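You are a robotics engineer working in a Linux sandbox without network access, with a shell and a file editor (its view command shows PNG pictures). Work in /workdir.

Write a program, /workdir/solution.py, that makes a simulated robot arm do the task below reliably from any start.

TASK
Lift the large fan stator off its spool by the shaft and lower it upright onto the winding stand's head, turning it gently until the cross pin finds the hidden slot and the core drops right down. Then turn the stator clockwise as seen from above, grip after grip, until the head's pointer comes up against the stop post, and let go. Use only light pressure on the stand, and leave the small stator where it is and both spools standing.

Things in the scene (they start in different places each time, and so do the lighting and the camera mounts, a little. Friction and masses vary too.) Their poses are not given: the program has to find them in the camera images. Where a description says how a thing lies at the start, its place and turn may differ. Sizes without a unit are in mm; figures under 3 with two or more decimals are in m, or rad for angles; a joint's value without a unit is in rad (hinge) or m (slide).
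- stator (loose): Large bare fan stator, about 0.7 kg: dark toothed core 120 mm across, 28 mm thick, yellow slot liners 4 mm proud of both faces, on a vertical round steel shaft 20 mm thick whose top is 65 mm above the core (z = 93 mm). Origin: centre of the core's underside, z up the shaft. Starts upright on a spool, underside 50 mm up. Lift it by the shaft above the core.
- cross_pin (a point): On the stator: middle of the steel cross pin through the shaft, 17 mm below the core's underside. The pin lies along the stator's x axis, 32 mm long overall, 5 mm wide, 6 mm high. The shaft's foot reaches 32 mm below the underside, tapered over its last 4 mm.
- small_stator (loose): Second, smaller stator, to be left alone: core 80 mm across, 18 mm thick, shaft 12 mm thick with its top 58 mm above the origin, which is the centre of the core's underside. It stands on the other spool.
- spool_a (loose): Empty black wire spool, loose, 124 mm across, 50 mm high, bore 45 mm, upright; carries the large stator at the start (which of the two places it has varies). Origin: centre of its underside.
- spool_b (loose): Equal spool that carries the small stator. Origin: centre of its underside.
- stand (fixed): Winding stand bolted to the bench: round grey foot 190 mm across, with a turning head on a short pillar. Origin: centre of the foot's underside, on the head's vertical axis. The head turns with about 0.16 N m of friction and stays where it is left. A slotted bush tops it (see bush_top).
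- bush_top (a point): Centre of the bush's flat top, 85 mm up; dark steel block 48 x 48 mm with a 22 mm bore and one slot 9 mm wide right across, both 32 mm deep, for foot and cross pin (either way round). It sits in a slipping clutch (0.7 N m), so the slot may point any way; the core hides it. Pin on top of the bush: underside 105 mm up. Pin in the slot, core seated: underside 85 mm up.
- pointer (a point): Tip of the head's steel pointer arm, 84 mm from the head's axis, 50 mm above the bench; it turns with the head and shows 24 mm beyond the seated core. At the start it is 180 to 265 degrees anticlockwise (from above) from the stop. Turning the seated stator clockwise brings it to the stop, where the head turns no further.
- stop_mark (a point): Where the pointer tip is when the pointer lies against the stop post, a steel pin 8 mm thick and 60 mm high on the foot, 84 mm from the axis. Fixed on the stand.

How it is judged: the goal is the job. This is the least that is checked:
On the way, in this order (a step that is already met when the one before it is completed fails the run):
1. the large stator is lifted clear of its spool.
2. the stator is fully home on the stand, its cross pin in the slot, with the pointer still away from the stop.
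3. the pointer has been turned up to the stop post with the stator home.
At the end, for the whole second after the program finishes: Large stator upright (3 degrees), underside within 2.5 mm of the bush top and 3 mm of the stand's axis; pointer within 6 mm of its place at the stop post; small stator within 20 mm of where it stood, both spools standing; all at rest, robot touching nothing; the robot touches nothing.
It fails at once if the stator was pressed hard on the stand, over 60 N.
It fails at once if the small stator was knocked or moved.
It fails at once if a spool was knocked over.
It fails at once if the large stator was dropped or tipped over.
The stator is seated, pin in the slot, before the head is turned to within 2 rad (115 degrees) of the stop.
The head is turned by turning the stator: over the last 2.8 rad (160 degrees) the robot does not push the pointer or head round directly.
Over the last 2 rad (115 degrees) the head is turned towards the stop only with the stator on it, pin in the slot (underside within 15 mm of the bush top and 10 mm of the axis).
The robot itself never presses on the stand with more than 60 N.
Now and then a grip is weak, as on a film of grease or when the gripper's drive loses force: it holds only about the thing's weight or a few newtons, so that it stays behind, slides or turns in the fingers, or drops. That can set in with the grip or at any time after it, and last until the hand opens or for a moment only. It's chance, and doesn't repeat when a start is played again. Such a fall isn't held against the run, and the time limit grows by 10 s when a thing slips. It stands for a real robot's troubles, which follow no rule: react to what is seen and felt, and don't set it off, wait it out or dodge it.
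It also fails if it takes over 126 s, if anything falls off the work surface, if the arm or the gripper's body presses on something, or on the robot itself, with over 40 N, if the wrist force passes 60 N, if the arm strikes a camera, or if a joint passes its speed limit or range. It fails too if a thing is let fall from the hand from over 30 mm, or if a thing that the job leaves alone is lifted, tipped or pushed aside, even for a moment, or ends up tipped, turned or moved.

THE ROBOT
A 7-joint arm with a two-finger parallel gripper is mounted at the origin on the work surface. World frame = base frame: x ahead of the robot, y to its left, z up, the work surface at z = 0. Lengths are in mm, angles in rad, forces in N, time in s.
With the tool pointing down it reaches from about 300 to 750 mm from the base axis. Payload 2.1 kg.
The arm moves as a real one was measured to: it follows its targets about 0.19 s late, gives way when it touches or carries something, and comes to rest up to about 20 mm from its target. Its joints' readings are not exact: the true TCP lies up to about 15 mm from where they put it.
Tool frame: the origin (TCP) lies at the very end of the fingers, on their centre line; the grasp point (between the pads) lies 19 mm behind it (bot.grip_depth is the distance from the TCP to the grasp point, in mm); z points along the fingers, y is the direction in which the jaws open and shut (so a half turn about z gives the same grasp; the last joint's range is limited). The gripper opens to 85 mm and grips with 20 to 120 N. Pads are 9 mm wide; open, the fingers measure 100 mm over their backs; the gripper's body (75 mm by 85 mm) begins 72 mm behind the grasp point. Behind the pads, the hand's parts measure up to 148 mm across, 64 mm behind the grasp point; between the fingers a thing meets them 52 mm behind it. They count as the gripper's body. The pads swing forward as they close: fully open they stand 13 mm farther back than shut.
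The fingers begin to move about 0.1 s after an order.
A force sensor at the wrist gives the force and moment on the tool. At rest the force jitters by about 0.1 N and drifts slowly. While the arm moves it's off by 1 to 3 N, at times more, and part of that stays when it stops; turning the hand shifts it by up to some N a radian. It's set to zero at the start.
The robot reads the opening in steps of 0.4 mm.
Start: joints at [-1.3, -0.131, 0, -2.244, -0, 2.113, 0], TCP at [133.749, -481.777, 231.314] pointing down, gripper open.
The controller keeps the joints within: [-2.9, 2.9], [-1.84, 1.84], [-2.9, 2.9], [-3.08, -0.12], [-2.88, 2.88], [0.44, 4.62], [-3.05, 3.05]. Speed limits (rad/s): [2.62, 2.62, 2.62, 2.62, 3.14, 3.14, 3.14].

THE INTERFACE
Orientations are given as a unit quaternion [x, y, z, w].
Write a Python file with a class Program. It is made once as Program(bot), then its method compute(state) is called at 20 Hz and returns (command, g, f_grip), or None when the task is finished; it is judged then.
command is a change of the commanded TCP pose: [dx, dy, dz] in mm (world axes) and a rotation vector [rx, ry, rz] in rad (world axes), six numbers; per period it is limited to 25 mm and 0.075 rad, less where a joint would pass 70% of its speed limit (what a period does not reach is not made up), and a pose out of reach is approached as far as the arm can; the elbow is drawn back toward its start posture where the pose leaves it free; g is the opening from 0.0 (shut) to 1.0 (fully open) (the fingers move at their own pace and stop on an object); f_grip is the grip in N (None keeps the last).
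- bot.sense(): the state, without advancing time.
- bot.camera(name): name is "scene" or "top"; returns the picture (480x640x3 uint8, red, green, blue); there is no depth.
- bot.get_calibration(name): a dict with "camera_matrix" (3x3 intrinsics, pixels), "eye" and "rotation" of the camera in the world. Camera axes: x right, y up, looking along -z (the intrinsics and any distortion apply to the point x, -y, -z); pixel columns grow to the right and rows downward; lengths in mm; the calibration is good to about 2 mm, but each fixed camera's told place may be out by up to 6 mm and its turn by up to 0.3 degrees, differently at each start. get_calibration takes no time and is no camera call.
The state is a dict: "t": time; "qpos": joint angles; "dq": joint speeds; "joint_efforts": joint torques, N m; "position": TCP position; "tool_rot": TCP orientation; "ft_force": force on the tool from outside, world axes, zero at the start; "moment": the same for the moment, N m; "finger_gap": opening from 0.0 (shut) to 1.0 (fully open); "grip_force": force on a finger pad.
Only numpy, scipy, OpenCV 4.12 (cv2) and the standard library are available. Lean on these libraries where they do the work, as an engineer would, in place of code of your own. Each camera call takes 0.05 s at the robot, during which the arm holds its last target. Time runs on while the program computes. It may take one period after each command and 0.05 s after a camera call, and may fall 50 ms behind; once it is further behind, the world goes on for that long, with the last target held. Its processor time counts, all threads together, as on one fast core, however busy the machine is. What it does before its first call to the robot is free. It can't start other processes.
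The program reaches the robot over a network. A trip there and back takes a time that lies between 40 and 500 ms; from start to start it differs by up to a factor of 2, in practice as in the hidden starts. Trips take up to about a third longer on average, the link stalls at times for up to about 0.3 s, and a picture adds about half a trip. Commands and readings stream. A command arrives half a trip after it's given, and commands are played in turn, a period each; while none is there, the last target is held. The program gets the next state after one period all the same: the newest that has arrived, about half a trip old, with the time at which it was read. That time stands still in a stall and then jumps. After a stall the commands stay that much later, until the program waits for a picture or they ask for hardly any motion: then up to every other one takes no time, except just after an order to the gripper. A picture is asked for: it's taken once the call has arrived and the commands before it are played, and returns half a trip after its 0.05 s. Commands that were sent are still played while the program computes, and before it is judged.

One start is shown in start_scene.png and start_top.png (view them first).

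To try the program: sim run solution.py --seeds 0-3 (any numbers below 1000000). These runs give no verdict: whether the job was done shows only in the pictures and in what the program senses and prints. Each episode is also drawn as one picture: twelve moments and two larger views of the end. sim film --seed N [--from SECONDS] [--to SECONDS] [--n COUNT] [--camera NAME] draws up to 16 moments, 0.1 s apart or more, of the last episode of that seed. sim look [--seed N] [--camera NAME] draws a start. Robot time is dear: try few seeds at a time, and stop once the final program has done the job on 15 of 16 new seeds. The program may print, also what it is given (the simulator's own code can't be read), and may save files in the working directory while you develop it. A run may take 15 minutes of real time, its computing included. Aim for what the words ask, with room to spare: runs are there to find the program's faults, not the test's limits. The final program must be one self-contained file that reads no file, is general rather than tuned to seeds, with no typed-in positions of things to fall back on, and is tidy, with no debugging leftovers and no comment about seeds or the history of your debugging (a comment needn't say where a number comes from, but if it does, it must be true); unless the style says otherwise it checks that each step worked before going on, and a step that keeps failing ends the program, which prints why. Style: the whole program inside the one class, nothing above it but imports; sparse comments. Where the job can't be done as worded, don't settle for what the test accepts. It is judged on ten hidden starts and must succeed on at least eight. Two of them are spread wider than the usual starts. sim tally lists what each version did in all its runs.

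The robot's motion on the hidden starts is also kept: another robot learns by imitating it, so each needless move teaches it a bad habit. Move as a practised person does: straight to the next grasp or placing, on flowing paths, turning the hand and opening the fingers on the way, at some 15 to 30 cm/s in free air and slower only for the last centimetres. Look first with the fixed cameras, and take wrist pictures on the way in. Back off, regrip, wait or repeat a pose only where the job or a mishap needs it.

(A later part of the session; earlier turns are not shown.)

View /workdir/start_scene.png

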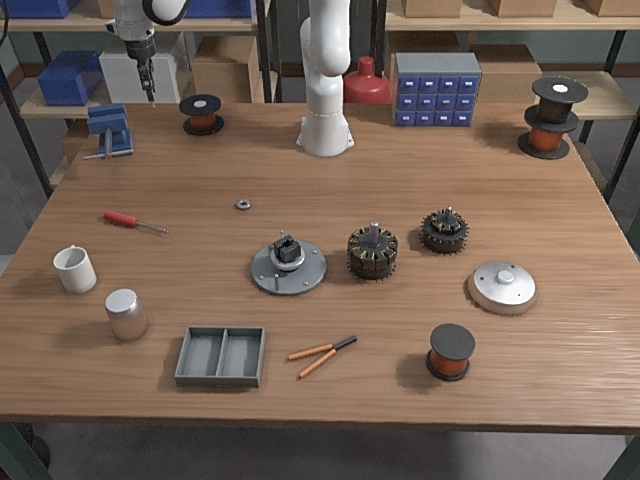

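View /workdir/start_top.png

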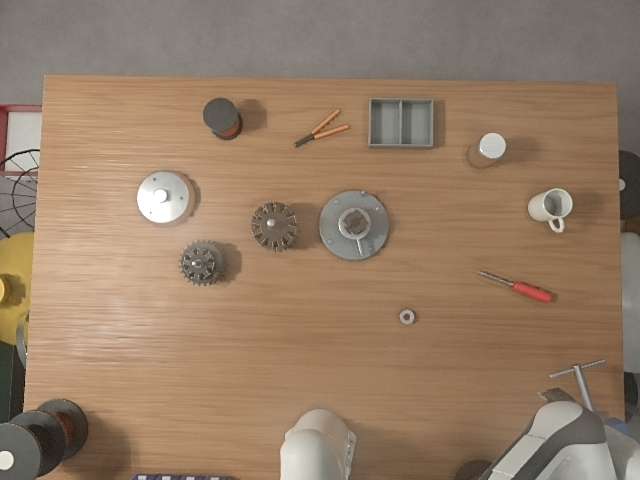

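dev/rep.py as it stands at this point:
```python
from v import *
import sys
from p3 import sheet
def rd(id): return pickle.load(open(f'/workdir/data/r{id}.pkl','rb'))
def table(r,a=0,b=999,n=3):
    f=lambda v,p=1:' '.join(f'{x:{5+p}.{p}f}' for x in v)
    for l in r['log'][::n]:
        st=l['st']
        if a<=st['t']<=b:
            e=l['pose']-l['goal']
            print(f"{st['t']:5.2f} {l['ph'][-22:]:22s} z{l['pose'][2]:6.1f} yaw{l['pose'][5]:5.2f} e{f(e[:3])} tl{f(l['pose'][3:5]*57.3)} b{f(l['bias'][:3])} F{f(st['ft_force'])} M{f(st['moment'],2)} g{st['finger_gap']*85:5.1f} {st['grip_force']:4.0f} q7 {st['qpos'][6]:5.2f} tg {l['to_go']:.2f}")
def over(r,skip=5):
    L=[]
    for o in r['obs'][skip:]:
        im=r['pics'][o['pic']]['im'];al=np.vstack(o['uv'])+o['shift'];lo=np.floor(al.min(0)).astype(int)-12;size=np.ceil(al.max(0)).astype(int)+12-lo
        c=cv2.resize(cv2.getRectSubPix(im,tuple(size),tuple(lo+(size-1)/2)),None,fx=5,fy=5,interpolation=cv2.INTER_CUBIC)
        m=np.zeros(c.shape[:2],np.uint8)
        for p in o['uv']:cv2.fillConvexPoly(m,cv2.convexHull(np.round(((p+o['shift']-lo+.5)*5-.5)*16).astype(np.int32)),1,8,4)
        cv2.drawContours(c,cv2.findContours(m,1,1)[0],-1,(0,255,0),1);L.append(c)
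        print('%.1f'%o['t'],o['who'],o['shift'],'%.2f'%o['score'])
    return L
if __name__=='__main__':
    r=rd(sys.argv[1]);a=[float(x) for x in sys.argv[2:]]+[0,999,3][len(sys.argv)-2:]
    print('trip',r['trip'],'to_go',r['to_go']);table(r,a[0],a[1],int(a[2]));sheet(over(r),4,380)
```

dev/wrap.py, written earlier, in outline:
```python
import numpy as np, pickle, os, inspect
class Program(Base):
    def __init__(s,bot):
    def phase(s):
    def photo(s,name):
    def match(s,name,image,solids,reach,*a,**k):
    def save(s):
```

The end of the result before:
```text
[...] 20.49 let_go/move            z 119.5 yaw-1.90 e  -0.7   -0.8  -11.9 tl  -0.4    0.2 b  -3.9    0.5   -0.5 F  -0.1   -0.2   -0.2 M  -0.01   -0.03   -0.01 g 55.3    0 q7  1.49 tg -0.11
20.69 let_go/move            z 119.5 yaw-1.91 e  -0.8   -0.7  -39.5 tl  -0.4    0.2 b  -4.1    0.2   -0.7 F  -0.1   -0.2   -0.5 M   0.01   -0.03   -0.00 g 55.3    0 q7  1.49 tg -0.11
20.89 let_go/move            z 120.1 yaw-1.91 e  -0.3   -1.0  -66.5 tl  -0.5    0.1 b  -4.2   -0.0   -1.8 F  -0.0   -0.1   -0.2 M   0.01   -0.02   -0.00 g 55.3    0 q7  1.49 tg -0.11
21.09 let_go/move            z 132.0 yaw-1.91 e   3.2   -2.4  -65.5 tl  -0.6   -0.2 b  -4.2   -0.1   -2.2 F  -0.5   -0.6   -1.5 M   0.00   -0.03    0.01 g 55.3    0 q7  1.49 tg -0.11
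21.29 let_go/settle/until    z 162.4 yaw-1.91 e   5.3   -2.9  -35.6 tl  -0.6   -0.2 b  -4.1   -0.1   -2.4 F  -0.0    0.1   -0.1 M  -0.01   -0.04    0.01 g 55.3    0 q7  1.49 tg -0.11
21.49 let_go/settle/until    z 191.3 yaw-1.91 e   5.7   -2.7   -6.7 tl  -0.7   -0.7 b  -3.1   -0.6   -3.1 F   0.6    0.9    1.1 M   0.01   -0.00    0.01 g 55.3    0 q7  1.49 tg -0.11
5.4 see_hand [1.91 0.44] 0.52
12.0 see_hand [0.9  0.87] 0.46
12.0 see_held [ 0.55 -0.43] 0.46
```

```bash
cd /workdir/dev; cat > an.py <<'E'
from rep import *
from wrap import Base
class Bot:
    def __init__(s,c):s.c=c
    def get_calibration(s,n):return s.c[n]
def run(id,hands=True):
    r=rd(id);p=Base(Bot(r['cal']));log=r['log']
    i0=[i for i,l in enumerate(log) if l['ph'].startswith('insert') or '/insert' in l['ph']]
    if not i0:return
    i0=i0[0];x=log[i0+1]['x'];p.held_turn=[c for c in r['pics'] if c['x'][26]>0][0]['held_turn'];A=[]
    for l in log[i0:]:
        if l['g']>0:break
        pl,tn=p.held(x,l['st']['qpos'])
        if l['pose'][2]<107: A.append(np.r_[pl+tn[:,2]*(pl[2]-80)-np.r_[x[19:21],0],pl[2],l['pose'][5]])
    A=np.array(A)
    if len(A)>10:
        c,s=np.cos(A[:,4]),np.sin(A[:,4]);o=np.ones(len(A));M=np.r_[np.c_[o,0*o,c,s],np.c_[0*o,o,s,-c]]
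        f=np.linalg.lstsq(M,np.r_[A[:,0],A[:,1]],rcond=None)[0];e0=f[:2]+[c[0]*f[2]+s[0]*f[3],s[0]*f[2]-c[0]*f[3]]
        pin=A[(A[:,3]>101)&(A[:,3]<110),3];seat=A[A[:,3]<89,3]
        print(id,'first',A[:8,:2].mean(0),'fit0',e0,'ecc',f[2:],'span %.1f'%np.ptp(A[:,4]),'pin %.1f'%(np.median(pin)-105 if len(pin)>10 else np.nan),'seat %.1f'%(np.median(seat)-85 if len(seat) else np.nan),'held',x[24:],'dq',x[:7]*1000)
    if hands:
        x0=r['pics'][2]['x']
        for pc in r['pics'][2:]:
            if pc['name']!='scene':continue
            p.x=x0.copy();p.state=pc['st'];p.opening=pc['opening'];out=[]
            p.match=lambda *a:(out.append(Base.match(p,*a)),(0,0))[1]
            p.see_hand(pc['im'].astype(np.float32),pc['st']['qpos']);print('     ',pc['st']['position'],'q7 %.1f gap %.0f'%(pc['st']['qpos'][6],pc['st']['finger_gap']*85),out[0][0],'%.2f'%out[0][1])
if __name__=='__main__':
    for id in sys.argv[2:]:run(id,sys.argv[1]=='1')
E
python3 an.py 1 1018 80944 56644 49229
```

```text
1018 first [-0.08 -1.12] fit0 [ 0.26 -1.56] ecc [-0.08  1.19] span 1.0 pin -1.3 seat nan held [ 0.86  0.03 35.73] dq [ 4.36 -2.54  3.76 -7.44  1.5  -5.3   0.  ]
      [451.81 385.59 165.53] q7 -0.5 gap 85 [ 1.02 -0.96] 0.55
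      [ 436.26 -249.29  192.16] q7 -2.8 gap 18 [3.74 1.23] 0.44
      [ 445.11 -259.92  141.85] q7 -1.9 gap 18 [3.28 2.18] 0.53
80944 first [-2.96 -2.57] fit0 [-1.95 -2.22] ecc [ 1.57 -0.02] span 5.2 pin -0.8 seat -0.7 held [ 0.93  0.04 35.75] dq [ 5.37 -2.95  5.35 -9.49  1.23 -7.89 -0.  ]
      [566.67 276.22 165.43] q7 -0.8 gap 85 [ 2.52 -0.68] 0.37
      [ 529.06 -186.48  194.33] q7 -2.9 gap 18 [5.82 1.57] 0.42
      [ 538.89 -198.32  206.56] q7 2.4 gap 55 [6.31 2.7 ] 0.22
      [ 538.81 -198.48  206.53] q7 2.4 gap 55 [6.28 2.7 ] 0.23
56644 first [-1.19 -1.24] fit0 [-1.62 -0.44] ecc [ 0.78 -0.4 ] span 4.2 pin -1.3 seat -1.2 held [ 0.62  0.04 37.13] dq [ 2.51  0.68  1.28 -5.35  1.58 -3.55 -0.  ]
      [614.49  75.75 165.74] q7 -1.4 gap 85 [2.08 0.47] 0.53
      [ 452.39 -203.29  193.64] q7 -2.9 gap 18 [2.23 1.51] 0.47
      [ 457.42 -208.93  201.99] q7 1.5 gap 55 [1.51 1.98] 0.51
      [ 457.3  -208.88  201.94] q7 1.5 gap 55 [1.61 1.98] 0.47
49229 first [-1.89  0.38] fit0 [-1.62 -0.2 ] ecc [1.82 0.65] span 4.7 pin nan seat 2.4 held [-0.05  0.08 37.44] dq [ 5.05  1.39  6.85 -8.48  7.25 -6.8   0.01]
      [501.78 210.19 168.48] q7 -1.0 gap 85 [1.99 1.16] 0.58
      [ 566.51 -214.7   164.95] q7 -2.9 gap 18 [5.51 3.28] 0.54
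      [ 586.41 -231.31  217.15] q7 1.9 gap 55 [5.26 4.  ] 0.30
```

```bash
cd /workdir/dev; cat > fitc.py <<'E'
from an import *
H=[];S=[];Ft=[]
for id in(1018,80944,56644,49229):
    r=rd(id);p=Base(Bot(r['cal']));pc=[c for c in r['pics'] if c['x'][26]>0][0];p.x=[l for l in r['log'] if 'insert' in l['ph']][1]['x'];p.held_turn=pc['held_turn']
    pl,tn=p.held(p.x,pc['st']['qpos']);H.append((p,-pc['im'][...,0].astype(np.float32),pl,tn))
for R in(59,60,61,62):
    for lo,hi in((1.5,32.5),(0,28),(0,31),(-1,30),(0,34)):
        o=[p.match('scene',im,[np.r_[p.ring(R,-lo),p.ring(R,-hi)]@tn.T+pl],3) for p,im,pl,tn in H]
        print(R,lo,hi,np.array([x[0] for x in o]).T.ravel(),'%.3f'%np.mean([x[1] for x in o]))
for i in range(12):
    d=load(i);p=Base(Bot({n:d[n+'_cal'] for n in('top','scene')}));p.bot.camera=lambda n:d[n];p.bot.sense=lambda:d['st'];p.compute(d['st']);S.append((p,d['scene'].astype(np.float32)))
for R in(59,60,61,62):
    for lo,hi in((0,28),(0,31)):
        o=[p.match('scene',-im[...,0],[np.r_[p.ring(R,lo),p.ring(R,hi)]+p.x[21:24]],3) for p,im in S];a=np.array([x[0] for x in o])
        print('standing',R,lo,hi,a.mean(0),a.std(0),'%.3f'%np.mean([x[1] for x in o]))
for R in(8,9,10):
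    o=[p.match('scene',im[...,2].copy(),[p.ring(R,92)+p.x[21:24]],3) for p,im in S];a=np.array([x[0] for x in o])
    print('shaft',R,a.mean(0),a.std(0),'%.3f'%np.mean([x[1] for x in o]))
for R in(92,93,94,95,96):
    o=[p.match('scene',p.greyness(im),[p.ring(R,10)+np.r_[p.x[19:21],0]],3) for p,im in S];a=np.array([x[0] for x in o])
    print('foot',R,a.mean(0),a.std(0),'%.3f'%np.mean([x[1] for x in o]))
E
python3 fitc.py
```

```text
59 1.5 32.5 [-0.07 -0.1  -0.05  0.12 -0.09 -0.13 -0.25  0.84] 0.417
59 0 28 [-0.28 -0.16 -0.22 -0.06 -0.83 -0.8  -1.01 -0.13] 0.425
59 0 31 [-0.13 -0.16 -0.12  0.04 -0.57 -0.61 -0.71  0.39] 0.416
59 -1 30 [-0.22 -0.2  -0.19 -0.04 -0.86 -0.91 -1.    0.08] 0.413
59 0 34 [-0.03 -0.17 -0.13  0.08 -0.44 -0.45 -0.62  0.95] 0.374
60 1.5 32.5 [ 0.01 -0.14 -0.12  0.11 -0.3  -0.37 -0.42  0.87] 0.395
60 0 28 [-0.23 -0.18 -0.19 -0.05 -0.97 -1.02 -1.11 -0.15] 0.441
60 0 31 [-0.09 -0.2  -0.16  0.   -0.76 -0.85 -0.88  0.44] 0.399
60 -1 30 [-0.14 -0.26 -0.23 -0.04 -1.05 -1.17 -1.21  0.12] 0.400
60 0 34 [-0.11 -0.25 -0.32  0.04 -0.87 -0.75 -1.2   0.69] 0.345
61 1.5 32.5 [-0.05 -0.25 -0.27  0.13 -0.67 -0.72 -0.96  0.84] 0.339
61 0 28 [-0.17 -0.24 -0.24 -0.03 -1.14 -1.26 -1.26 -0.13] 0.405
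61 0 31 [-0.1  -0.31 -0.32  0.03 -1.11 -1.2  -1.39  0.32] 0.343
61 -1 30 [-0.17 -0.39 -0.37 -0.01 -1.41 -1.54 -1.68 -0.06] 0.342
61 0 34 [-0.32 -0.36 -0.42 -0.12 -1.45 -1.16 -1.67 -0.91] 0.316
62 1.5 32.5 [-0.25 -0.45 -0.43  0.1  -1.26 -1.1  -1.55 -0.93] 0.283
62 0 28 [-0.15 -0.45 -0.32 -0.01 -1.42 -1.61 -1.6  -0.12] 0.320
62 0 31 [-0.35 -0.51 -0.53 -0.05 -1.72 -1.57 -2.01 -1.31] 0.285
62 -1 30 [-0.36 -0.53 -0.54 -0.08 -1.99 -1.88 -2.33 -1.69] 0.288
62 0 34 [-0.41 -0.47 -0.44 -0.04 -1.89 -1.59 -2.04 -1.45] 0.280
standing 59 0 28 [-0.   -1.37] [0.14 0.2 ] 0.362
standing 59 0 31 [-0.09 -0.71] [0.11 0.32] 0.326
standing 60 0 28 [-0.02 -1.24] [0.14 0.27] 0.348
standing 60 0 31 [-0.29  0.16] [0.2  0.47] 0.318
standing 61 0 28 [-0.26 -0.47] [0.25 0.55] 0.310
standing 61 0 31 [-0.39  0.6 ] [0.22 0.27] 0.322
standing 62 0 28 [-0.45  0.08] [0.34 0.32] 0.295
standing 62 0 31 [-0.5   0.82] [0.38 0.3 ] 0.299
shaft 8 [0.34 0.19] [0.47 0.25] 0.536
shaft 9 [0.43 0.03] [0.45 0.24] 0.447
shaft 10 [ 0.72 -0.01] [1.   0.63] 0.352
foot 92 [0.08 0.83] [0.22 0.19] 0.405
foot 93 [0.12 0.48] [0.11 0.07] 0.437
foot 94 [0.09 0.22] [0.1  0.02] 0.466
foot 95 [0.02 0.02] [0.06 0.04] 0.483
foot 96 [-0.02 -0.12] [0.09 0.07] 0.484
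```

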